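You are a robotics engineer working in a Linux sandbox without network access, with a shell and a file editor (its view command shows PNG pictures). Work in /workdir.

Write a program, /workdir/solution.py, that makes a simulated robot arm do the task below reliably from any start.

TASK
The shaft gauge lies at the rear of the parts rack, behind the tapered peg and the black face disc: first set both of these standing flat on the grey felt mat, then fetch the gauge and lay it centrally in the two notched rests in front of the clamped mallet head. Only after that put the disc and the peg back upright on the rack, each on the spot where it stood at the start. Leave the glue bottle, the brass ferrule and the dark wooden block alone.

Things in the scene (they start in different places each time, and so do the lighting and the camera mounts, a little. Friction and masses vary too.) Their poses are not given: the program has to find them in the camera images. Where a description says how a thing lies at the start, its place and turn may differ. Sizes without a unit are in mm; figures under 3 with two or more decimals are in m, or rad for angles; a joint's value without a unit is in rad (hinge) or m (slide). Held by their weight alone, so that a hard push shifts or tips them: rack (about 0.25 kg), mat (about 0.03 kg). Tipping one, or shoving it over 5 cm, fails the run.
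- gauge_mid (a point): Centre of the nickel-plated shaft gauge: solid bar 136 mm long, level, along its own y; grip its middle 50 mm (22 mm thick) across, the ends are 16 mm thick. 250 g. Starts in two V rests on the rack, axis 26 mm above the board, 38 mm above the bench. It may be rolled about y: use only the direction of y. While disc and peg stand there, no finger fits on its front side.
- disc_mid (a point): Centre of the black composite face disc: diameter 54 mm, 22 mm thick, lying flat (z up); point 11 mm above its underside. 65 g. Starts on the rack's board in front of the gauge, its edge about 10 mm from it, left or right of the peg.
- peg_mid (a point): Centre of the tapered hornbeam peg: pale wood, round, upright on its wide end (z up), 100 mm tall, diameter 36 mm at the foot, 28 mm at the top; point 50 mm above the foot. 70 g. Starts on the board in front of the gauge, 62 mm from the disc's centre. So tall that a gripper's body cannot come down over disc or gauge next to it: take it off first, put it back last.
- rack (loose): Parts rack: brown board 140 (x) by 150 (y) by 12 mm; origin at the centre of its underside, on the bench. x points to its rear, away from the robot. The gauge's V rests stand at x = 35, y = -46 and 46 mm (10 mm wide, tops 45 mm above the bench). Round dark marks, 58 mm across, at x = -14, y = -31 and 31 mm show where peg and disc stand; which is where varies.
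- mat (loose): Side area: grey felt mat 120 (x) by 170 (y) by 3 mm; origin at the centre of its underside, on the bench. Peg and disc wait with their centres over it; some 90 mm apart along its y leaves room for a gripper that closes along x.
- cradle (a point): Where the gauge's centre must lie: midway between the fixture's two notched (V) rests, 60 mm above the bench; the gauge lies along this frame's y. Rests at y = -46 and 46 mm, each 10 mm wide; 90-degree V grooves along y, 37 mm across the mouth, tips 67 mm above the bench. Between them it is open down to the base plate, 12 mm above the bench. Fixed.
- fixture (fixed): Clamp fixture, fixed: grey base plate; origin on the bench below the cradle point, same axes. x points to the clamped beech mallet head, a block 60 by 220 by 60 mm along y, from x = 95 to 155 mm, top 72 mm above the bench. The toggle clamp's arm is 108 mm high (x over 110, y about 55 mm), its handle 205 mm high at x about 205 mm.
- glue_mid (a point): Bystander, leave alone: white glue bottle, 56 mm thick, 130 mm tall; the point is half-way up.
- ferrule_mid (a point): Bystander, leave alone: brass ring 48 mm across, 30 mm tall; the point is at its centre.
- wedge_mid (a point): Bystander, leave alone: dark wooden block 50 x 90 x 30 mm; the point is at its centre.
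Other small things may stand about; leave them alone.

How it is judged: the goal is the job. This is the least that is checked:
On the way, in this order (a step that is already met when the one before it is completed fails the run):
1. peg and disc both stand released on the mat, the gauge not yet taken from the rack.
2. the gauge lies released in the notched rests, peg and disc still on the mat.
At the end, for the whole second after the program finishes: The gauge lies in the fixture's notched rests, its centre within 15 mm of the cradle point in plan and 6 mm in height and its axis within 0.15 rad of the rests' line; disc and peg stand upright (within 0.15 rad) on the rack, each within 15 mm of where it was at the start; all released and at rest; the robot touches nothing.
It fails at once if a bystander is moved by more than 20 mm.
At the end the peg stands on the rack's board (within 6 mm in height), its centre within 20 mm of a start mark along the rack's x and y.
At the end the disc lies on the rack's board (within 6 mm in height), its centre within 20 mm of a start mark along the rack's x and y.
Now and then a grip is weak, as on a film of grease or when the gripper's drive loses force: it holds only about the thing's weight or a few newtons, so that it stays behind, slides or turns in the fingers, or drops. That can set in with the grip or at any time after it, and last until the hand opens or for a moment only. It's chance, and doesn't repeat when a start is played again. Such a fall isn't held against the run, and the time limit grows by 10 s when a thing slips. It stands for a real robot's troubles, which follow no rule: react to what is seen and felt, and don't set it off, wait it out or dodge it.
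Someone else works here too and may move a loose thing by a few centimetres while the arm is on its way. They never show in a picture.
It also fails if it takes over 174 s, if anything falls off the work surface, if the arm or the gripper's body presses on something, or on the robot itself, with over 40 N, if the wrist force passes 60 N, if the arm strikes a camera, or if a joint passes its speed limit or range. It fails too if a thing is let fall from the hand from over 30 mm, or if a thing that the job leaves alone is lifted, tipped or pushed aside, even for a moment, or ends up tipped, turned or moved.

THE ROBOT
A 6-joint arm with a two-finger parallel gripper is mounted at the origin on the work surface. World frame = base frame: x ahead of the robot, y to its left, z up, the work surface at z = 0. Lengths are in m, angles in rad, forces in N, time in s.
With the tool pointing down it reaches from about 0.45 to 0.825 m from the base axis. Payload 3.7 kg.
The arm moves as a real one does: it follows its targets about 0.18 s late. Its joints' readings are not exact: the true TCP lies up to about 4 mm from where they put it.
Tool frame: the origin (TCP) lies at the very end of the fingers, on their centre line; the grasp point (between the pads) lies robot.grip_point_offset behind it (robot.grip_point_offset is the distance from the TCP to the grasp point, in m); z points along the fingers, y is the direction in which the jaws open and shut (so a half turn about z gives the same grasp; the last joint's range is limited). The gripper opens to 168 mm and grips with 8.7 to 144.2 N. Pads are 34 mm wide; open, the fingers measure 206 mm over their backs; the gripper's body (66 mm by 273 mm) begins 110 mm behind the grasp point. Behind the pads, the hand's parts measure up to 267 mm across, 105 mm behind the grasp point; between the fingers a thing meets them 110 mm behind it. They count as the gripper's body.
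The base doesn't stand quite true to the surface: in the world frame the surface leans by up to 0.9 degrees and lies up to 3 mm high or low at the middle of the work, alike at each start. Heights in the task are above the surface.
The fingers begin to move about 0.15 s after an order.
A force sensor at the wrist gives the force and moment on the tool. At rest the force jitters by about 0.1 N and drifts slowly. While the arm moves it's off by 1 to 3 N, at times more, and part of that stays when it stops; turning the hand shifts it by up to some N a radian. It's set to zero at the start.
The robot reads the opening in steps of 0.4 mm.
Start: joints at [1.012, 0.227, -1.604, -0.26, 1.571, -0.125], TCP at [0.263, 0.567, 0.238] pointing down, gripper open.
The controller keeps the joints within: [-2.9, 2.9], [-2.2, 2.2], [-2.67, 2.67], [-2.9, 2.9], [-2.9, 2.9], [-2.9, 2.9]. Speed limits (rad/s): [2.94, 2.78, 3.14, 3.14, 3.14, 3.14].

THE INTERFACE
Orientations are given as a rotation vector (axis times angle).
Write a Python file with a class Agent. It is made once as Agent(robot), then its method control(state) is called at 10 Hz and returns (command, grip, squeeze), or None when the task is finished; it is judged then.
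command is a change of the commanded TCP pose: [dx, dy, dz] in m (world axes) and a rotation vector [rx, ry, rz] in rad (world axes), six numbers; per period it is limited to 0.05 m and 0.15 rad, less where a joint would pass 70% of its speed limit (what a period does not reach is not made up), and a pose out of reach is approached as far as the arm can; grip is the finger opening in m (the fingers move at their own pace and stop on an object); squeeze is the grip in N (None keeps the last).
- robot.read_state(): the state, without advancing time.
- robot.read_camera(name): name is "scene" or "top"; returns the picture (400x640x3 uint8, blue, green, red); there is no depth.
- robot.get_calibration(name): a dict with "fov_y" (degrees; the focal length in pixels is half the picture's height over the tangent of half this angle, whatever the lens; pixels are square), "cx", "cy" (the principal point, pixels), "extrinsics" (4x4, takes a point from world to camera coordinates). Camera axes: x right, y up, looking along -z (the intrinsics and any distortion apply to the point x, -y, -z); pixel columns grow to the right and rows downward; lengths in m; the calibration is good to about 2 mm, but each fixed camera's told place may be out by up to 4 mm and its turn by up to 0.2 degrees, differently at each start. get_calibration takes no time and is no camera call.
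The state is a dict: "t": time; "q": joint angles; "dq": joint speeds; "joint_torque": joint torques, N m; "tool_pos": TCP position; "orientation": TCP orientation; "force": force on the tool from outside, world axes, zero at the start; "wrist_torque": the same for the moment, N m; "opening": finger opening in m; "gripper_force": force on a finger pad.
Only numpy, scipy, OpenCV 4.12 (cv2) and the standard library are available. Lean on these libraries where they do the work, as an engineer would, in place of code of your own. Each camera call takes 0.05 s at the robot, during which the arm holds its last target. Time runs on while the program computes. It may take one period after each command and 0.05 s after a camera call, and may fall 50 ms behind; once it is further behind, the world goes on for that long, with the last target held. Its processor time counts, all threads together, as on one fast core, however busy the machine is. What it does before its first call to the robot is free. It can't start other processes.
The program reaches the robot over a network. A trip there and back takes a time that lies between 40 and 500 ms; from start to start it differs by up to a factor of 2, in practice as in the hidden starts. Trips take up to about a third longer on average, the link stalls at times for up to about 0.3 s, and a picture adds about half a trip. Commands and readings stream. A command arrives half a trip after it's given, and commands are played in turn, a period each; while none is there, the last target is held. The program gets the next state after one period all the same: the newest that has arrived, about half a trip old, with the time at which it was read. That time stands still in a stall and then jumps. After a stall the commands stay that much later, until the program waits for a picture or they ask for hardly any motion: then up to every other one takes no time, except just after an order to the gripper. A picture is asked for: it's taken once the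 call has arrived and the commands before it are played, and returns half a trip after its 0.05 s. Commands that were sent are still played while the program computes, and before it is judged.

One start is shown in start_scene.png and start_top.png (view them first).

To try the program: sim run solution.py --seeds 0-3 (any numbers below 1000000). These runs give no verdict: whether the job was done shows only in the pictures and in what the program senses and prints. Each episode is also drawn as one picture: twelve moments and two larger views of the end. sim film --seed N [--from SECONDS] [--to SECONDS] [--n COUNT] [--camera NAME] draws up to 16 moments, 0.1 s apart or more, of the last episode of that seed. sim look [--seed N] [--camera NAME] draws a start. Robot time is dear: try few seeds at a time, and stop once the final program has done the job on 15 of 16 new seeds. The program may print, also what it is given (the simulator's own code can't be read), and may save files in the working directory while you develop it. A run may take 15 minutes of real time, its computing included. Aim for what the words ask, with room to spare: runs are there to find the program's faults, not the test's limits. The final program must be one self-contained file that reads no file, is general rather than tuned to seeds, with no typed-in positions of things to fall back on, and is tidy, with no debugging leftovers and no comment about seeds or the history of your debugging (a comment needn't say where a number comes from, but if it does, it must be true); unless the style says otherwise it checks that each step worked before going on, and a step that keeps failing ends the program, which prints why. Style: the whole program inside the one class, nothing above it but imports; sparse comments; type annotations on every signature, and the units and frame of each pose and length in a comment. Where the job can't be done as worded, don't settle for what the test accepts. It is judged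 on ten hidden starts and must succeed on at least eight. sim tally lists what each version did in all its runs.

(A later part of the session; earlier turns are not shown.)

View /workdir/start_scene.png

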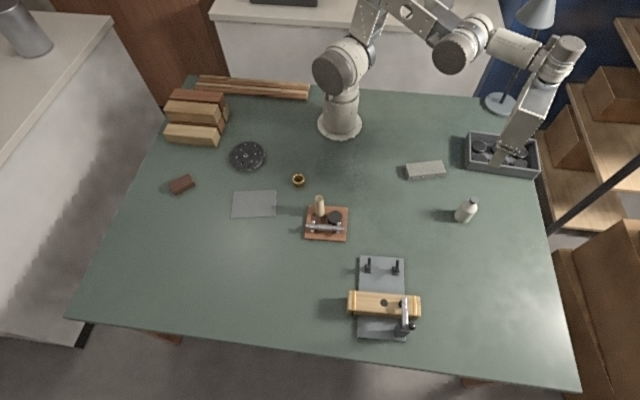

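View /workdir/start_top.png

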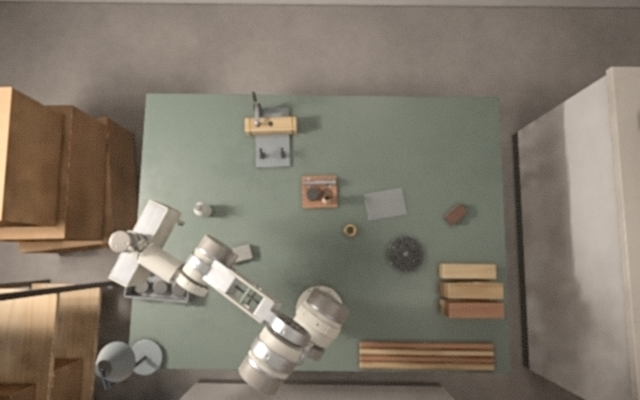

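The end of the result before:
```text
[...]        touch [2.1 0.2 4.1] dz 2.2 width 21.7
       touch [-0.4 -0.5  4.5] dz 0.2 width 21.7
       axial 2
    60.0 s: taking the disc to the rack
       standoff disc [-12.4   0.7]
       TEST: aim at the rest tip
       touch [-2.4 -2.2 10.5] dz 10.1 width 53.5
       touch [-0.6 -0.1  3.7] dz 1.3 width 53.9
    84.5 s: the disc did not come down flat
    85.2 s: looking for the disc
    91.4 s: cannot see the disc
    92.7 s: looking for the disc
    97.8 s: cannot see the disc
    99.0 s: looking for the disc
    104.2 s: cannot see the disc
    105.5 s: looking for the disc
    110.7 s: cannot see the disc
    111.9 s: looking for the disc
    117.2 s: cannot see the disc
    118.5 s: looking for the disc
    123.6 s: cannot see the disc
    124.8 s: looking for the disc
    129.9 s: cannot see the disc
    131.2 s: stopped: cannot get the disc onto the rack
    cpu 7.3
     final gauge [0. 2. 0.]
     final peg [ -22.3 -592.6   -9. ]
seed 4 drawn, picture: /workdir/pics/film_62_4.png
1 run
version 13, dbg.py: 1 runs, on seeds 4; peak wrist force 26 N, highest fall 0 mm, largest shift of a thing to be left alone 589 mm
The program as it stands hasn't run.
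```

```bash
cd /workdir && cat solution.py
```

View /workdir/pics/film_62_4.png

```bash
cd /workdir && cat x4.py mkdbg.py rv.py ed.py cmp.py; ls pics | tail -20
```

```text
import copy
from collections import deque
from collections.abc import Generator, Iterable
from itertools import pairwise, product
from typing import Any

import cv2
import numpy as np
from scipy.ndimage import map_coordinates
from scipy.optimize import minimize
from scipy.spatial import KDTree
from scipy.spatial.transform import Rotation


class Agent:
    """Clears the rack, lays the shaft gauge in the fixture and puts disc and peg back.

    Lengths are in m, angles in rad, forces in N. Unless marked otherwise, positions are in the
    bench frame: the world frame leaned so that the bench top is z = 0.
    A thing's pose is (x, y, z, yaw), its origin on its underside (a lying rod's: on its axis).
    A hand pose is (x, y, z, yaw, tilt) of the TCP; at yaw 0 the jaws close along y, and a
    positive tilt swings the finger tips about the jaws' axis towards the hand's x.
    """

    type Steps[Result] = Generator[np.ndarray, None, Result]

    class Setback(Exception):
        """A step went wrong in a way that another try may mend."""

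    class Failure(Exception):
        """The job cannot go on."""

    @staticmethod
    def box(x0: float, x1: float, y0: float, y1: float, z0: float, z1: float) -> np.ndarray:
        return np.array(list(product((x0, x1), (y0, y1), (z0, z1))))

    @staticmethod
    def rod(axis: int, *rings: tuple[float, float]) -> np.ndarray:
        """Vertices of a round solid from (place along the axis, radius) pairs, in m."""
        turn = np.linspace(0, 2 * np.pi, 16, endpoint=False)
        points = [(at, r * np.cos(t), r * np.sin(t)) for at, r in rings for t in turn]
        return np.roll(points, axis, axis=1)

    # The bench top in the world frame, measured by touch: z at the base (m), dz/dx, dz/dy.
    BENCH = (-0.0074, 0.0157, 0.0019)
    AREA = (0.28, 0.88, -0.66, 0.66)  # m, the x and y ranges that are searched and mapped
    CELL = 0.004  # m, of the height map
    # The arm, m: shoulder height, upper arm and forearm (each), side offset, wrist link, tool.
    SHOULDER, LIMB, OFFSET, WRIST, TOOL = 0.31, 0.33, 0.078, 0.23, 0.313

    # Convex solids that are looked for, as (colour, vertices in m in the thing's own frame).
    SHAPES = {
        "rack": [("board", box(-0.07, 0.07, -0.075, 0.075, 0.004, 0.012))],
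        "mat": [("grey", box(-0.06, 0.06, -0.085, 0.085, 0, 0.003))],
        "fixture": [("grey", box(-0.05, 0.22, -0.075, 0.075, 0.004, 0.012)),
                    ("wood", box(0.095, 0.155, -0.11, 0.11, 0.012, 0.072))],
        "peg": [("pale", rod(2, (0, 0.018), (0.1, 0.014)))],
        "fallen peg": [("pale", rod(0, (-0.05, 0.018), (0.05, 0.014)))],
        "disc": [("black", rod(2, (0, 0.027), (0.022, 0.027))), ("black", rod(2, (0.022, 0.027)))],
        "gauge": [("steel", rod(1, (-0.068, 0.008), (0, 0.011), (0.068, 0.008)))],
        "bottle": [("white", rod(2, (0, 0.028), (0.095, 0.028), (0.13, 0.012)))],
    }
    # Further solids that are in the way (m, own frame): V rests, clamp arm, clamp handle.
    FITTINGS = {
        "rack": [box(0.017, 0.053, 0.041, 0.051, 0.012, 0.045),
                 box(0.017, 0.053, -0.051, -0.041, 0.012, 0.045)],
        "fixture": [box(-0.021, 0.021, 0.041, 0.051, 0.012, 0.067),
                    box(-0.021, 0.021, -0.051, -0.041, 0.012, 0.067),
                    box(0.11, 0.215, 0.04, 0.07, 0.012, 0.108),
                    box(0.18, 0.225, 0.04, 0.07, 0.1, 0.205)],
    }
    PARTS = ("peg", "disc", "gauge")
    MARK = (-0.014, 0.031)  # m, rack frame: x and |y| of the start marks
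    SEATS = {"rack": (0.035, 0, 0.038), "fixture": (0, 0, 0.06)}  # m, own frame: the gauge's centre
    MAT_SPOT = 0.047  # m, mat frame: |y| of the waiting places
    GRIP_HEIGHT = {"peg": 0.055, "disc": 0.007, "gauge": -0.01}  # m, TCP above the part's origin
    WIDTH = {"peg": 0.0305, "disc": 0.054, "gauge": 0.022}  # m, where it is gripped
    JAWS = {"peg": 0.074, "disc": 0.084, "gauge": 0.056}  # m, opening to reach around it
    SQUEEZE = 14.0  # N, low so that a part yields in the fingers when it is set down
    FOUND = 0.2  # least colour contrast of a thing that is there
    TRIES = 8

    @staticmethod
    def placed(pose: np.ndarray, points: Any) -> np.ndarray:
        """Points (m) from the frame of `pose` to the bench frame."""
        c, s = np.cos(pose[3]), np.sin(pose[3])
        return np.asarray(points) @ np.array([[c, s, 0], [-s, c, 0], [0, 0, 1]]) + pose[:3]

    @staticmethod
    def local(pose: np.ndarray, point: np.ndarray) -> np.ndarray:
        """A point (m) from the bench frame to the frame of `pose`."""
        return Rotation.from_euler("z", -pose[3]).apply(point[:3] - pose[:3])

    @staticmethod
    def apart(a: np.ndarray, b: np.ndarray) -> float:
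        """Distance in plan, m."""
        return float(np.linalg.norm(a[:2] - b[:2]))

    @staticmethod
    def askew(yaw: float, other: float) -> float:
        """The angle between two undirected lines."""
        return abs((yaw - other + np.pi / 2) % np.pi - np.pi / 2)

    class View:
        """One picture, as maps of how well each pixel fits each colour."""

        def __init__(self, picture: np.ndarray, camera: np.ndarray) -> None:
            self.camera = camera  # 3 x 4, bench frame (m) to homogeneous pixels
            self.seen = np.ones(picture.shape[:2], np.float32)
            bgr = picture + np.float32(4)
            bgr /= np.median(bgr[self.mask(Agent.box(*Agent.AREA, 0, 0)) > 0][::7], axis=0)
            grey = cv2.cvtColor(bgr, cv2.COLOR_BGR2GRAY)
            # Tints relative to the bench's own change little in shadow or in coloured light.
            soft = cv2.GaussianBlur(grey, (0, 0), 1.3)
            red, blue = (cv2.GaussianBlur(bgr[..., i] - bgr[..., 1], (0, 0), 0.7) / soft for i in (2, 0))
            self.light, self.red, self.blue, ramp = np.log(grey), red, blue, self.ramp
            self.colours = {
                "grey": ramp(blue, 0.01, 0.11),
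                "wood": ramp(blue, 0.0, -0.12),
                "board": ramp(red, 0.02, 0.4) * ramp(blue, 0.08, 0.02),
                "white": ramp(red, 0.01, 0.08) * ramp(blue, -0.05, 0.0) * ramp(self.light, -0.3, 0.2),
            }

        def add_part_colours(self, rack: np.ndarray, mat: np.ndarray, plate: np.ndarray,
                             first: "Agent.View") -> None:
            """Adds the parts' maps, which differ over rack, mat and plate (vertices, m)."""
            light, red, blue, ramp = self.light, self.red, self.blue, self.ramp
            on_rack, on_mat, on_plate = (cv2.dilate(self.mask(solid), np.ones((size, size))) > 0
                                         for solid, size in ((rack, 3), (mat, 5), (plate, 5)))
            board_red = max(np.percentile(red[on_rack], 80), 0.22)
            unbrown = ramp(red - blue, 1.4 * board_red, 0.6 * board_red)
            ungreen = ramp(red + blue, 0.02, 0.1)
            pale = ramp(red, 0.01, 0.12) * ramp(blue, 0.09, -0.07) * ramp(light, -0.9, -0.4)
            pale[on_rack] *= (ramp(red, board_red, 0.62 * board_red) * ramp(blue, 0.0, -0.06))[on_rack]
            dark = ramp(cv2.morphologyEx(light, cv2.MORPH_BLACKHAT, np.ones((25, 25))), 0.05, 0.7)
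            mat_blue = max(np.percentile(blue[on_mat], 75), 0.07)
            dark[on_mat] *= 0.4 + 0.8 * ramp(blue[on_mat], mat_blue, 0.5 * mat_blue)  # shadows stay blue
            streak, news = (np.abs(level - cv2.blur(level, (15, 15)))
                            for level in (light, light - first.light))
            self.colours |= {
                "pale": cv2.morphologyEx(pale, cv2.MORPH_OPEN, np.ones((3, 3))),
                "black": ungreen * np.where(on_rack, unbrown, dark * ramp(blue, -0.08, -0.02)),
                "steel": np.select([on_plate, on_mat], [ramp(news, 0.03, 0.2), ramp(streak, 0.03, 0.2)],
                                   ungreen * ramp(blue, -0.05, 0.03)),
                "new": np.clip(news, 0, 1),
            }

        @staticmethod
        def ramp(value: np.ndarray, zero: float, one: float) -> np.ndarray:
            return np.clip((value - zero) / (one - zero), 0, 1)

        def project(self, points: np.ndarray) -> np.ndarray:
            pixels = points @ self.camera[:, :3].T + self.camera[:, 3]
            return (pixels[..., :2] / pixels[..., 2:]).astype(np.float32)

        def point_at(self, pixel: np.ndarray, z: float) -> np.ndarray:
            """Where a pixel's ray meets the level z (m)."""
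            plane = self.camera @ np.array([[1, 0, 0], [0, 1, 0], [0, 0, z], [0, 0, 1]])
            x, y, w = np.linalg.solve(plane, np.append(pixel, 1))
            return np.array([x / w, y / w, z])

        def at_level(self, pose: np.ndarray, z: float) -> np.ndarray:
            """The pose at level z (m) that looks the same from this camera."""
            return np.append(self.point_at(self.project(pose[:3]), z), pose[3])

        def mask(self, points: np.ndarray) -> np.ndarray:
            hull = np.rint(cv2.convexHull(self.project(points))).astype(np.int32)
            return cv2.fillConvexPoly(np.zeros(self.seen.shape, np.uint8), hull, 1)

        def without(self, solids: Iterable[np.ndarray]) -> "Agent.View":
            """This view with what the solids (vertices, m) cover left out."""
            hidden = np.zeros(self.seen.shape, np.uint8)
            for solid in solids:
                hidden |= self.mask(solid)
            view = copy.copy(self)
            view.seen = self.seen * (1 - cv2.dilate(hidden, np.ones((3, 3))))
            return view

        def share_seen(self, solid: np.ndarray) -> float:
            return cv2.mean(self.seen, self.mask(solid))[0]

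        def match(self, shape: str, pose: np.ndarray, reach: float) -> tuple[float, np.ndarray]:
            """Slides the silhouette up to `reach` (m); gives the best contrast and its pose."""
            solids = [Agent.placed(pose, vertices) for _, vertices in Agent.SHAPES[shape]]
            middle = np.vstack(solids).mean(axis=0)
            centre = self.project(middle)
            half, slide = (np.ceil(np.abs(self.project(points) - centre).max(axis=0)).astype(int)
                           for points in (np.vstack(solids), middle + reach * Agent.box(-1, 1, -1, 1, 0, 0)))
            half += 4
            window = (2 * (half + slide) + 1).tolist(), centre.tolist()
            seen = cv2.getRectSubPix(self.seen, *window)
            contrast = 0
            for (colour, _), solid in zip(Agent.SHAPES[shape], solids):
                hull = np.rint(16 * (cv2.convexHull(self.project(solid)) - centre + half)).astype(np.int32)
                inside = cv2.fillConvexPoly(np.zeros(2 * half[::-1] + 1, np.float32), hull, 1, shift=4)
                ring = cv2.dilate(inside, np.ones((7, 7))) - inside
                fit = cv2.getRectSubPix(self.colours[colour], *window) * seen
                for sign, part in ((1, inside), (-1, ring)):
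                    area = np.maximum(cv2.matchTemplate(seen, part, cv2.TM_CCORR), 0.5 * part.sum())
                    contrast += sign * cv2.matchTemplate(fit, part, cv2.TM_CCORR) / area / len(solids)
            _, best, _, pixel = cv2.minMaxLoc(contrast)
            shift = self.point_at(centre + pixel - slide, middle[2]) - middle
            return best, pose + np.append(shift, 0)

        def search(self, shape: str, poses: Iterable[Any], reach: float) -> tuple[float, np.ndarray]:
            return max((self.match(shape, np.array(pose), reach) for pose in poses), key=lambda m: m[0])

        def search_bench(self, shape: str, z: float, yaws: Iterable[float]) -> tuple[float, np.ndarray]:
            x0, x1, y0, y1 = Agent.AREA
            tiles = product(np.arange(x0 + 0.1, x1, 0.2), np.arange(y0 + 0.11, y1, 0.22), [z], yaws)
            _, pose = self.search(shape, tiles, 0.11)
            return self.match(shape, pose, 0.02)

        def edge_fit(self, shape: str, pose: np.ndarray) -> float:
            """How well the silhouette lies on edges of the right colour."""
            total = 0.0
            for colour, vertices in Agent.SHAPES[shape]:
                hull = cv2.convexHull(self.project(Agent.placed(pose, vertices)))[:, 0]
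                side = np.roll(hull, -1, axis=0) - hull
                length = np.linalg.norm(side, axis=1) + 1e-6
                along = hull[:, None] + side[:, None] * (np.arange(16)[:, None] + 0.5) / 16
                outward = (side[:, ::-1] * (1, -1) / length[:, None])[:, None]
                probes = along + np.multiply.outer((-2, -0.8, 0.8, 2), outward)  # pixels
                fit, light, seen = (map_coordinates(image, [probes[..., 1], probes[..., 0]], order=1)
                                    for image in (self.colours[colour], self.light, self.seen))
                step = (fit[0] + fit[1] - fit[2] - fit[3]) / 2
                if shape != "rack":  # its dark side wall gives two edges in brightness
                    step += 0.2 * np.tanh(np.abs(light[1] - light[2]) / 0.3)
                total += (step * seen.min(axis=0)).mean(axis=1) @ length / length.sum()
            return total

    def __init__(self, robot: Any) -> None:
        self.robot = robot
        self.state = robot.read_state()
        self.lean = Rotation.from_rotvec([self.BENCH[2], -self.BENCH[1], 0])
        self.origin = np.array([0, 0, self.BENCH[0]])  # m, world frame: the bench frame's origin
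        self.doubt = np.eye(2) * 0.005**2  # m^2, covariance of that origin's x and y
        self.cameras = {name: self.camera_matrix(name) for name in ("scene", "top")}
        self.first: dict[str, Agent.View] = {}  # the views at the start
        self.poses: dict[str, np.ndarray] = {}  # things whose place is known
        self.homes: dict[str, np.ndarray] = {}  # m, rack frame
        self.clutter = np.zeros(0)  # m, height map of the things without a model
        self.fallen = False  # whether the peg lies on its side
        self.held: str | None = None
        self.grip = self.state["opening"]  # m, commanded
        self.hand = self.read_hand()  # the commanded hand pose
        self.parking = self.hand.copy()  # a hand pose clear of the work area
        self.grasp = self.hand.copy()  # the hand pose of the latest grasp
        self.steps = self.job()

    def control(self, state: dict[str, Any]) -> tuple[np.ndarray, float, float] | None:
        self.state = state
        try:
            return next(self.steps), self.grip, self.SQUEEZE
        except StopIteration:
            self.report("done")
        except self.Failure as failure:
            self.report(f"stopped: {failure}")
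        return None

    def report(self, text: str) -> None:
        print(f"{self.state['t']:.1f} s: {text}")

    # Seeing

    def camera_matrix(self, name: str) -> np.ndarray:
        calibration = self.robot.get_calibration(name)
        focal = 200 / np.tan(np.radians(calibration["fov_y"]) / 2)
        lens = np.array([[focal, 0, -calibration["cx"]], [0, -focal, -calibration["cy"]], [0, 0, -1]])
        to_world = np.vstack([np.c_[self.lean.as_matrix(), self.origin], (0, 0, 0, 1)])
< truncated lines 271-636 >
... is gripped low, so it gets the roomier end.
        obstacles = self.obstacles(part)
        ends.sort(key=lambda end: sum(self.room(hand, self.JAWS["disc"], obstacles) > 0.014
                                      for hand in self.hands_for("disc", end)[::3]))
        return ends[part == "disc"]

    def seated(self, base: str) -> bool:
        """Whether the gauge lies in the V rests of the named thing, centrally or not."""
        if "gauge" not in self.poses:
            return False
        pose, seat = self.poses["gauge"], self.target("gauge", base)
        return bool(np.all(np.abs(self.local(seat, pose)) < (0.007, 0.032, 0.012))
                    and self.askew(pose[3], seat[3]) < 0.1)

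    def in_place(self, part: str, goal: str) -> bool:
        if part not in self.poses or self.shape(part) == "fallen peg":
            return False
        pose = self.poses[part]
        if goal == "mat":
            return self.over("mat", pose, 0.015) and pose[2] < 0.01
        return bool(np.linalg.norm((pose - self.target(part, goal))[:3]) < 0.009
                    and (part != "gauge" or self.seated(goal)))

    # Moving

    def read_hand(self) -> np.ndarray:
        position = self.lean.inv().apply(self.state["tool_pos"] - self.origin)
        yaw, pitch, _ = (self.lean.inv() * Rotation.from_rotvec(self.state["orientation"])).as_euler("ZYX")
        return np.array([*position, yaw, -pitch])

    def step(self, hand: np.ndarray) -> Steps[None]:
        """Commands a hand pose for one period."""
        turn = (self.attitude(hand) * self.attitude(self.hand).inv()).as_rotvec()
        command = self.lean.apply([hand[:3] - self.hand[:3], turn]).ravel()
        self.hand = hand.copy()
        yield command
        if self.held and self.state["opening"] < self.WIDTH[self.held] - 0.009:
            part, self.held = self.held, None
            raise self.Setback(f"the {part} slipped from the fingers")

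    def wait(self, periods: int) -> Steps[None]:
        for _ in range(periods):
            yield from self.step(self.hand)

    def path(self, start: np.ndarray, end: np.ndarray, shares: np.ndarray) -> np.ndarray:
        """Hand poses between two others, on an arc about the robot's base."""
        a, b = (np.array([np.hypot(*p[:2]), np.arctan2(p[1], p[0]), *p[2:]]) for p in (start, end))
        poses = a + np.outer(shares, b - a)
        poses[:, :2] = poses[:, :1] * np.c_[np.cos(poses[:, 1]), np.sin(poses[:, 1])]
        return poses

    def glide(self, end: np.ndarray, speed: float = 0.29) -> Steps[None]:
        """Moves smoothly at a mean speed (m/s); backs off if the hand bumps into something."""
        start = self.hand
        route = self.path(start, end, np.linspace(0, 1, 11))
        distance = 10 * np.linalg.norm(np.diff(route[:, :3], axis=0), axis=1).max()
        yaw, tilt = np.abs(end[3:] - start[3:])
        # The peak rates stay under the controller's limits per period.
        seconds = max(distance / speed, 2.3 * np.sqrt(distance), yaw / 0.8, tilt / 0.45)
        shares = np.linspace(0, 1, int(np.ceil(seconds * 10 - 0.01)) + 1)[1:]
        before = np.linalg.norm(self.state["force"])
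        for hand in self.path(start, end, shares**2 * (3 - 2 * shares)):
            yield from self.step(hand)
            if end[2] <= start[2] and np.linalg.norm(self.state["force"]) > before + 14:
                yield from self.step(self.read_hand() + (0, 0, 0.005, 0, 0))
                raise self.Setback("the hand bumped into something")

    def settle(self, slack: float = 0.0012) -> Steps[None]:
        """Waits for the arm to come within `slack` (m), making up for motion the controller cut."""
        goal = self.hand
        for _ in range(3):
            since = self.state["t"]
            while self.state["t"] < since + 1.5 or np.abs(self.state["dq"]).max() > 0.02:
                if np.all(np.abs(self.read_hand() - goal) < slack * np.array([1, 1, 1, 12, 12])):
                    return
                yield from self.wait(1)
            self.hand = self.read_hand()
            yield from self.glide(goal, 0.05)
        raise self.Setback("the arm does not reach its pose")

    def safe_height(self, start: np.ndarray, end: np.ndarray) -> float:
        """The TCP height (m) at which the hand and its load clear all between two hand poses."""
        obstacles = self.obstacles()
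        gap, _ = KDTree(self.path(start, end, np.linspace(0, 1, 40))[:, :2]).query(obstacles[:, :2])
        below = obstacles[gap < 0.1, 2].max(initial=0.05 if self.held else 0.112)
        hang = {None: 0, "peg": 0.07, "disc": 0.02, "gauge": 0.03}[self.held]  # m, below the TCP
        return max(below + hang, obstacles[gap < 0.19, 2].max(initial=0.13) - 0.116) + 0.025

    def travel(self, end: np.ndarray) -> Steps[None]:
        """Goes over everything to the hand pose `end`, or to a safe height above it."""
        z = self.safe_height(self.hand, end)
        if z > self.hand[2]:
            yield from self.glide(np.array([*self.hand[:2], z, *self.hand[3:]]), 0.16)
        upright = (1, 1, 1, 1, 0)
        end = np.array([*end[:2], max(z, end[2]), *end[3:]])
        if self.apart(self.hand, end) > 0.03 or abs(self.hand[3] - end[3]) > 0.2:
            yield from self.glide(self.hand * upright)
            yield from self.glide(end * upright)
        yield from self.glide(end)
        yield from self.settle(0.004)

    def lookout(self, hand: np.ndarray, solid: np.ndarray) -> np.ndarray:
        """An upright hand pose near `hand` that leaves a solid in the scene camera's sight."""
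        view = copy.copy(self.first["scene"])
        view.seen = np.ones_like(view.seen)
        away = view.point_at(view.project(hand[:3]), hand[2] - 0.1)[:2] - hand[:2]
        options = []
        for back, lift in ((0, 0), (0.04, 0), (0.08, 0), (0.12, 0), (0.1, 0.06), (0.14, 0.1)):  # m
            option = np.array([*(hand[:2] + back * away / np.linalg.norm(away)), 0, hand[3], 0])
            option[:2] *= max(1, 0.38 / np.hypot(*option[:2]))
            option[2] = max(self.safe_height(option, hand), 0.13) + lift
            options.append((view.without(self.robot_solids(option)).share_seen(solid), option))
            if options[-1][0] > 0.97:
                break
        return max(options, key=lambda o: o[0])[1]

    def move_jaws(self, opening: float) -> Steps[None]:
        """Moves the fingers gently to an opening (m) and waits until they stand still."""
        for self.grip in np.linspace(self.state["opening"], opening, 7)[1:]:
            yield from self.wait(1)
        readings: deque[tuple[float, float]] = deque(maxlen=3)
        for _ in range(25):
            yield from self.wait(1)
            state = self.state
            if not readings or state["t"] > readings[-1][0]:
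                readings.append((state["t"], state["opening"]))
            still = len(readings) == 3 and np.ptp([width for _, width in readings]) < 0.0005
            gripping = still and opening == 0 and state["gripper_force"] > 2
            if gripping or abs(state["opening"] - opening) < 0.003:
                return

    def lower(self, end: np.ndarray, beyond: float) -> Steps[np.ndarray]:
        """Lowers the load until it is felt to touch, at most `beyond` (m) below the hand pose `end`.

        Gives the force of the touch (N, world frame), zero if there was none.
        """
        free = self.state["force"]
        recent = deque([free] * 8, maxlen=8)
        waited = 0
        while waited < 8:
            high = self.hand[2] - end[2]
            drop = min(high + beyond, np.clip(0.17 * (high - 0.002), 0.0004, 0.003))
            waited += drop < 1e-6
            yield from self.step(self.hand - (0, 0, drop, 0, 0))
            push = self.state["force"] - np.median(recent, axis=0)
            recent.append(self.state["force"])
            # Higher up, only a firm touch counts: a light one pushes a shifted load back in place.
            if (push[2] > 3 and high < 0.009) or self.state["force"][2] - free[2] > 15:
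                yield from self.step(np.array([*self.hand[:2], self.read_hand()[2], *self.hand[3:]]))
                return push
        return np.zeros(3)

    # The job

    def pick(self, part: str) -> Steps[None]:
        self.grip = self.JAWS[part]
        yield from self.travel(self.lookout(self.plan_grasp(part), self.solids(part)[0]))
        yield from self.look()
        self.grasp = grasp = self.plan_grasp(part)
        yield from self.travel(grasp)
        top = self.solids(part)[0][:, 2].max()  # m
        yield from self.glide(np.array([*grasp[:2], top + 0.03, *grasp[3:]]), 0.16)
        yield from self.look()
        if self.apart(self.plan_grasp(part), grasp) > 0.006:
            raise self.Setback(f"the {part} has moved")
        yield from self.settle()
        yield from self.glide(grasp, 0.07)
        yield from self.settle()
        yield from self.move_jaws(0)
        excess = self.state["opening"] - self.WIDTH[part]  # m
        if abs(excess) > 0.005:
            del self.poses[part]
            raise self.Setback(f"the fingers did not close on the {part} as they should")
        if grasp[4] and excess > 0.0014:
            self.poses[part][3] -= np.copysign(np.pi, self.poses[part][3])
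            raise self.Setback("the peg lies the other way round")
        if self.state["gripper_force"] < self.SQUEEZE / 2:
            raise self.Setback(f"the grip on the {part} is weak")
        self.held = part
        del self.poses[part]

    def sag(self) -> float:
        """How far (m) a held peg has slid down in the fingers, told by its taper."""
        return max((self.WIDTH["peg"] - self.state["opening"]) / 0.08, 0) if self.held == "peg" else 0

    def stand_off(self, release: np.ndarray) -> np.ndarray:
        """The hand pose beside `release` at which a round part comes down clear of its neighbours."""
        if self.shape(self.held) not in ("peg", "disc"):
            return release
        obstacles = self.obstacles()
        away = release[:2] - obstacles[obstacles[:, 2] > 0.02, :2]
        gaps = np.linalg.norm(away, axis=1)
        lacking = np.clip(self.SHAPES[self.held][0][1][:, 0].max() + 0.014 - gaps, 0, 0.014)  # m
        if not lacking.any():
            return release
        way = lacking @ away
        return release + (*(lacking.max() * way / np.linalg.norm(way)), 0, 0, 0)

    def hover(self, release: np.ndarray) -> Steps[None]:
        """Brings the load close above the hand pose `release`."""
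        beside = self.stand_off(release)
        yield from self.travel(beside)
        yield from self.glide(beside + (0, 0, 0.035 + self.sag(), 0, 0), 0.12)

    def touch_down(self, release: np.ndarray) -> Steps[bool]:
        """Takes the load from hovering to the hand pose `release`; False if it stops short."""
        beyond = 0.008 if release[4] else 0.002  # m
        yield from self.settle()
        push = yield from self.lower(release, beyond)
        high = self.hand[2] - release[2]
        if high > (0.005 if self.held == "disc" else 0.011) + self.sag():
            return False
        shift = release[:2] - self.hand[:2]
        jaws = np.array([-np.sin(release[3]), np.cos(release[3])])
        if self.held == "gauge" and high > 0.002 and abs(push[:2] @ jaws) > 0.4 * push[2]:
            # It has met a flank of the V, as far from the middle as it is too high.
            shift = np.sign(push[:2] @ jaws) * high * jaws
        if np.linalg.norm(shift) > 0.002:
            yield from self.glide(self.hand + (*shift, 0.0015, 0, 0), 0.02)
            yield from self.settle()
            yield from self.lower(release, beyond)
        return True

    def let_go(self) -> Steps[None]:
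        part, self.held = self.held, None
        yield from self.move_jaws(self.JAWS[part])

    def put_down(self, release: np.ndarray) -> Steps[None]:
        yield from self.hover(release)
        yield from self.touch_down(release)
        yield from self.let_go()

    def place(self, part: str, goal: str) -> Steps[None]:
        release = self.plan_release(part, goal)
        watch = goal != "fixture" and self.shape(part) != "fallen peg"
        if watch:
            spot = self.placed(self.target(part, goal), self.box(-0.04, 0.04, -0.04, 0.04, 0, 0))
            yield from self.travel(self.lookout(release, spot))
            yield from self.look()
            release = self.plan_release(part, goal)
        yield from self.hover(release)
        if watch:
            yield from self.look()
            if self.apart(moved := self.plan_release(part, goal), release) > 0.003:
                yield from self.hover(release := moved)
        if not (yield from self.touch_down(release)) and watch:
            if part == "disc":  # it may have turned onto its edge: set down aslant, it falls flat
                yield from self.put_down(self.choose(part, self.slanted(self.free_spots(), 0.024, 0.6)))
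            raise self.Setback(f"the {part} did not come down flat")
        yield from self.let_go()
        if self.shape(part) == "fallen peg":
            if not release[4]:
                return
            self.fallen = False
        self.poses[part] = (self.target(part, goal) if part == "gauge"
                            else np.array([*release[:2], self.floor(release), 0]))
        yield from self.travel(self.lookout(release, self.solids(part)[0]))
        view = yield from self.look()
        if part in self.poses:
            self.measure(view, part)
        if watch and part in self.poses:
            self.calibrate(self.grasp, release, self.poses[part])

    def attempt(self, part: str, goal: str) -> Steps[None]:
        if self.held:
            self.report(f"putting the {self.held} back")
            yield from self.put_down(self.grasp)
        elif part not in self.poses:
            self.report(f"looking for the {part}")
            yield from self.recover(part)
        else:
            self.report(f"taking the {part} to the {goal}")
            yield from self.pick(part)
            yield from self.place(part, goal)

    def job(self) -> Steps[None]:
        self.survey()
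        stages = ((("peg", "mat"), ("disc", "mat"), ("gauge", "fixture")),
                  (("gauge", "fixture"), ("disc", "rack"), ("peg", "rack")))
        for stage in stages:
            tries = dict.fromkeys(stage, 0)
            while todo := [task for task in stage if not self.in_place(*task)]:
                part, goal = todo[0]
                tries[part, goal] += 1
                if tries[part, goal] > self.TRIES:
                    raise self.Failure(f"cannot get the {part} onto the {goal}")
                try:
                    yield from self.attempt(part, goal)
                except self.Setback as setback:
                    self.report(str(setback))
                    if not self.held:
                        yield from self.move_jaws(self.JAWS[part])
```

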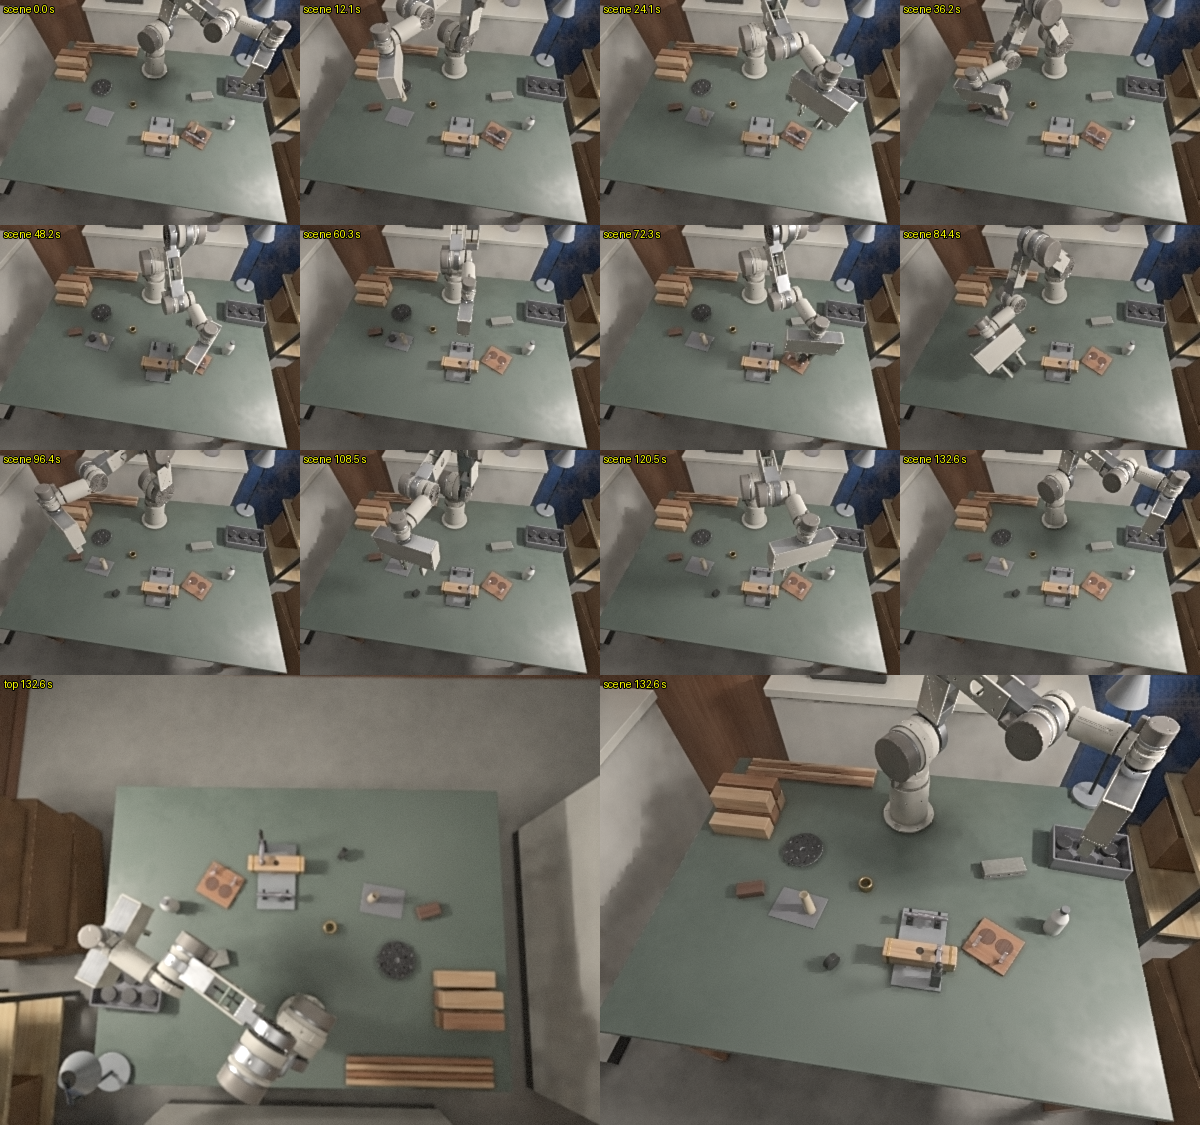

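```text
_so=Agent.stand_off
def so(s,release):
    r=_so(s,release)
    if np.any(r!=release): print('   standoff',s.held,((r-release)[:2]*1000).round(1))
    if s.held=='disc' and s.seated('fixture') and s.over('rack',release,0) and not s.__dict__.get('once') and int(s.key)==KEY:
        s.once=1;print('   TEST: aim at the rest tip');return release+(*(s.placed(s.poses['rack'],(.009,0,0))-s.poses['rack'][:3]),0,0)
    return r
Agent.stand_off=so
KEY=33601
# builds an instrumented copy of the solution for trial runs
import sys
extra=open(sys.argv[2]).read() if len(sys.argv)>2 else ''
s=open('solution.py').read()+'''
import pickle, time, os
np.set_printoptions(precision=4,suppress=True,linewidth=200)
Base=Agent
class Proxy:
    def __init__(s,r,a): s.r=r;s.a=a
    def __getattr__(s,n): return getattr(s.r,n)
    def read_camera(s,n):
        im=s.r.read_camera(n);a=s.a
        a.pics.append(dict(cam=n,im=im,t=a.state['t'],hand=a.hand.copy(),held=a.held,grip=a.grip,fallen=a.fallen,poses=copy.deepcopy(a.poses),P=a.cameras[n].copy()));return im
class Agent(Base):
    def __init__(s,robot):
        s.pics=[];s.log=[];s.cal={n:robot.get_calibration(n) for n in('scene','top')};s.cpu=0
        s.key='%d'%(abs(s.cal['scene']['extrinsics'][0,3])*1e6)
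        super().__init__(Proxy(robot,s));print('key',s.key)
    def save(s): pickle.dump(dict(pics=s.pics,log=s.log,cal=s.cal,homes=s.homes,poses=s.poses),open('runs/%s.pkl'%s.key,'wb'))
    def control(s,st):
        t=time.process_time();r=super().control(st);s.cpu+=time.process_time()-t
        s.log.append((st,s.hand.copy(),s.grip,s.held))
        if r is None:
            s.save();print('cpu',round(s.cpu,1))
            for p,g in(('gauge','fixture'),('disc','rack'),('peg','rack')):
                if p in s.poses: print(' final',p,((s.poses[p]-s.target(p,g))[:3]*1000).round(1))
        return r
    def look(s,*p):
        old=copy.deepcopy(s.poses)
        v=yield from super().look(*p)
        for n in old:
            if n not in s.poses: print('   %.1f lost'%s.state['t'],n)
            elif s.apart(old[n],s.poses[n])>.004: print('   %.1f moved'%s.state['t'],n,((s.poses[n]-old[n])*1000).round(1),'hand',s.hand.round(2))
        s.pics[-1]['after']=copy.deepcopy(s.poses)
        if SAVE: s.save()
        return v
    def measure(s,v,p):
        o=s.poses[p];super().measure(v,p)
        if p not in s.poses: print('   measure lost',p)
        elif p=='gauge': print('   axial',round(s.local(o,s.poses[p])[1]*1000))
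    def survey(s):
        super().survey();print('  ',{k:v.round(3).tolist() for k,v in s.poses.items() if k in('rack','mat','fixture','bottle')},{k:(v[:2]*1000).round(1).tolist() for k,v in s.homes.items()},s.origin*1000)
    def calibrate(s,a,b,c):
        super().calibrate(a,b,c);print('   miss',((c[:2]-b[:2])*1000).round(1),'yaws',round(a[3],2),round(b[3],2),'origin',(s.origin[:2]*1000).round(1))
    def lower(s,end,*a):
        w=s.state['opening'];f=yield from super().lower(end,*a);print('   touch',np.round(f,1),'dz',round((s.hand[2]-end[2])*1000,1),'width',round(w*1000,1));return f
SAVE=True
'''+extra
open(sys.argv[1],'w').write(s)
from common import *
import copy,importlib,solution
A=solution.Agent
np.set_printoptions(precision=3,suppress=True,linewidth=200)
class Rb:
    def __init__(s,d):s.d=d
    def get_calibration(s,n):return s.d['cal'][n]
    def read_state(s):return s.d['log'][0][0]
    def read_camera(s,n):return s.im[n]
def run(key):
    d=pickle.load(open(f'runs/{key}.pkl','rb'));rb=Rb(d);a=A(rb);rb.im={p['cam']:p['im'] for p in d['pics'][:2]};a.survey();a.start=copy.deepcopy(a.poses)
    return d,a,rb
def setup(a,rb,p):
    a.hand=p['hand'];a.held=p['held'];a.grip=p['grip'];a.fallen=p['fallen'];a.poses=copy.deepcopy(p['poses']);rb.im={p['cam']:p['im']}
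    return a.picture(p['cam'])
def crop(v,im,c,R=28,S=4,solids=(),mask=True,col=(0,255,0)):
    o=np.rint(v.project(np.asarray(c[:3]))-R).astype(int)
    if im.ndim==2: im=cv2.cvtColor((im.clip(0,1)*255).astype('u1'),cv2.COLOR_GRAY2BGR)
    im=im.copy()
    if mask: im[v.seen<.5,0]=255
    im=cv2.resize(cv2.getRectSubPix(im,(2*R,2*R),tuple((o+R-.5).tolist())),None,fx=S,fy=S,interpolation=cv2.INTER_CUBIC)
    for s in solids: cv2.polylines(im,[np.rint((cv2.convexHull(v.project(s))-o+.5)*S).astype('i4')],True,col)
    return im
def sheet(t,n,f='p.png'):
    t=t+[t[0]*0]*(-len(t)%n);cv2.imwrite(f,np.vstack([np.hstack(t[i:i+n]) for i in range(0,len(t),n)]))
KEYS=sorted(f[5:-4] for f in glob.glob('runs/*.pkl'))
s=open('solution.py').read()
def rep(a,b):
    global s
    assert s.count(a)==1,(s.count(a),a);s=s.replace(a,b)
def between(a,b,new):
    global s
    i=s.index(a);j=s.index(b,i) if b else len(s);s=s[:i]+new+s[j:]
def save(): open('solution.py','w').write(s)
import cv2,glob,numpy as np,sys
def tiles(s):
    f=sorted(glob.glob(f'pics/film_*_{s}.png'))[-1];im=cv2.imread(f);end=im[675:,600:];st=cv2.imread(f'pics/start_{s}.png')
    # bring the end view onto the start picture
    o=cv2.SIFT_create();k1,d1=o.detectAndCompute(end,None);k2,d2=o.detectAndCompute(st,None)
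    m=[a for a,b in cv2.BFMatcher().knnMatch(d1,d2,k=2) if a.distance<.75*b.distance]
    M,_=cv2.estimateAffine2D(np.float32([k1[x.queryIdx].pt for x in m]),np.float32([k2[x.trainIdx].pt for x in m]),ransacReprojThreshold=1)
    end=cv2.warpAffine(end,M,(640,400),flags=cv2.INTER_CUBIC)
    t=np.hstack([cv2.resize(x[150:340,160:500],None,fx=2.6,fy=2.6,interpolation=cv2.INTER_CUBIC) for x in(st,end)])
    return cv2.putText(t,str(s),(5,25),0,.9,(0,255,255),2)
for i in range(4): cv2.imwrite(f'c{i}.png',np.vstack([tiles(100+4*i+j) for j in range(4)]))
part_0_0.png
part_1_0.png
part_2_2.png
part_3_110.png
start_100.png
start_101.png
start_102.png
start_103.png
start_104.png
start_105.png
start_106.png
start_107.png
start_108.png
start_109.png
start_110.png
start_111.png
start_112.png
start_113.png
start_114.png
start_115.png
```

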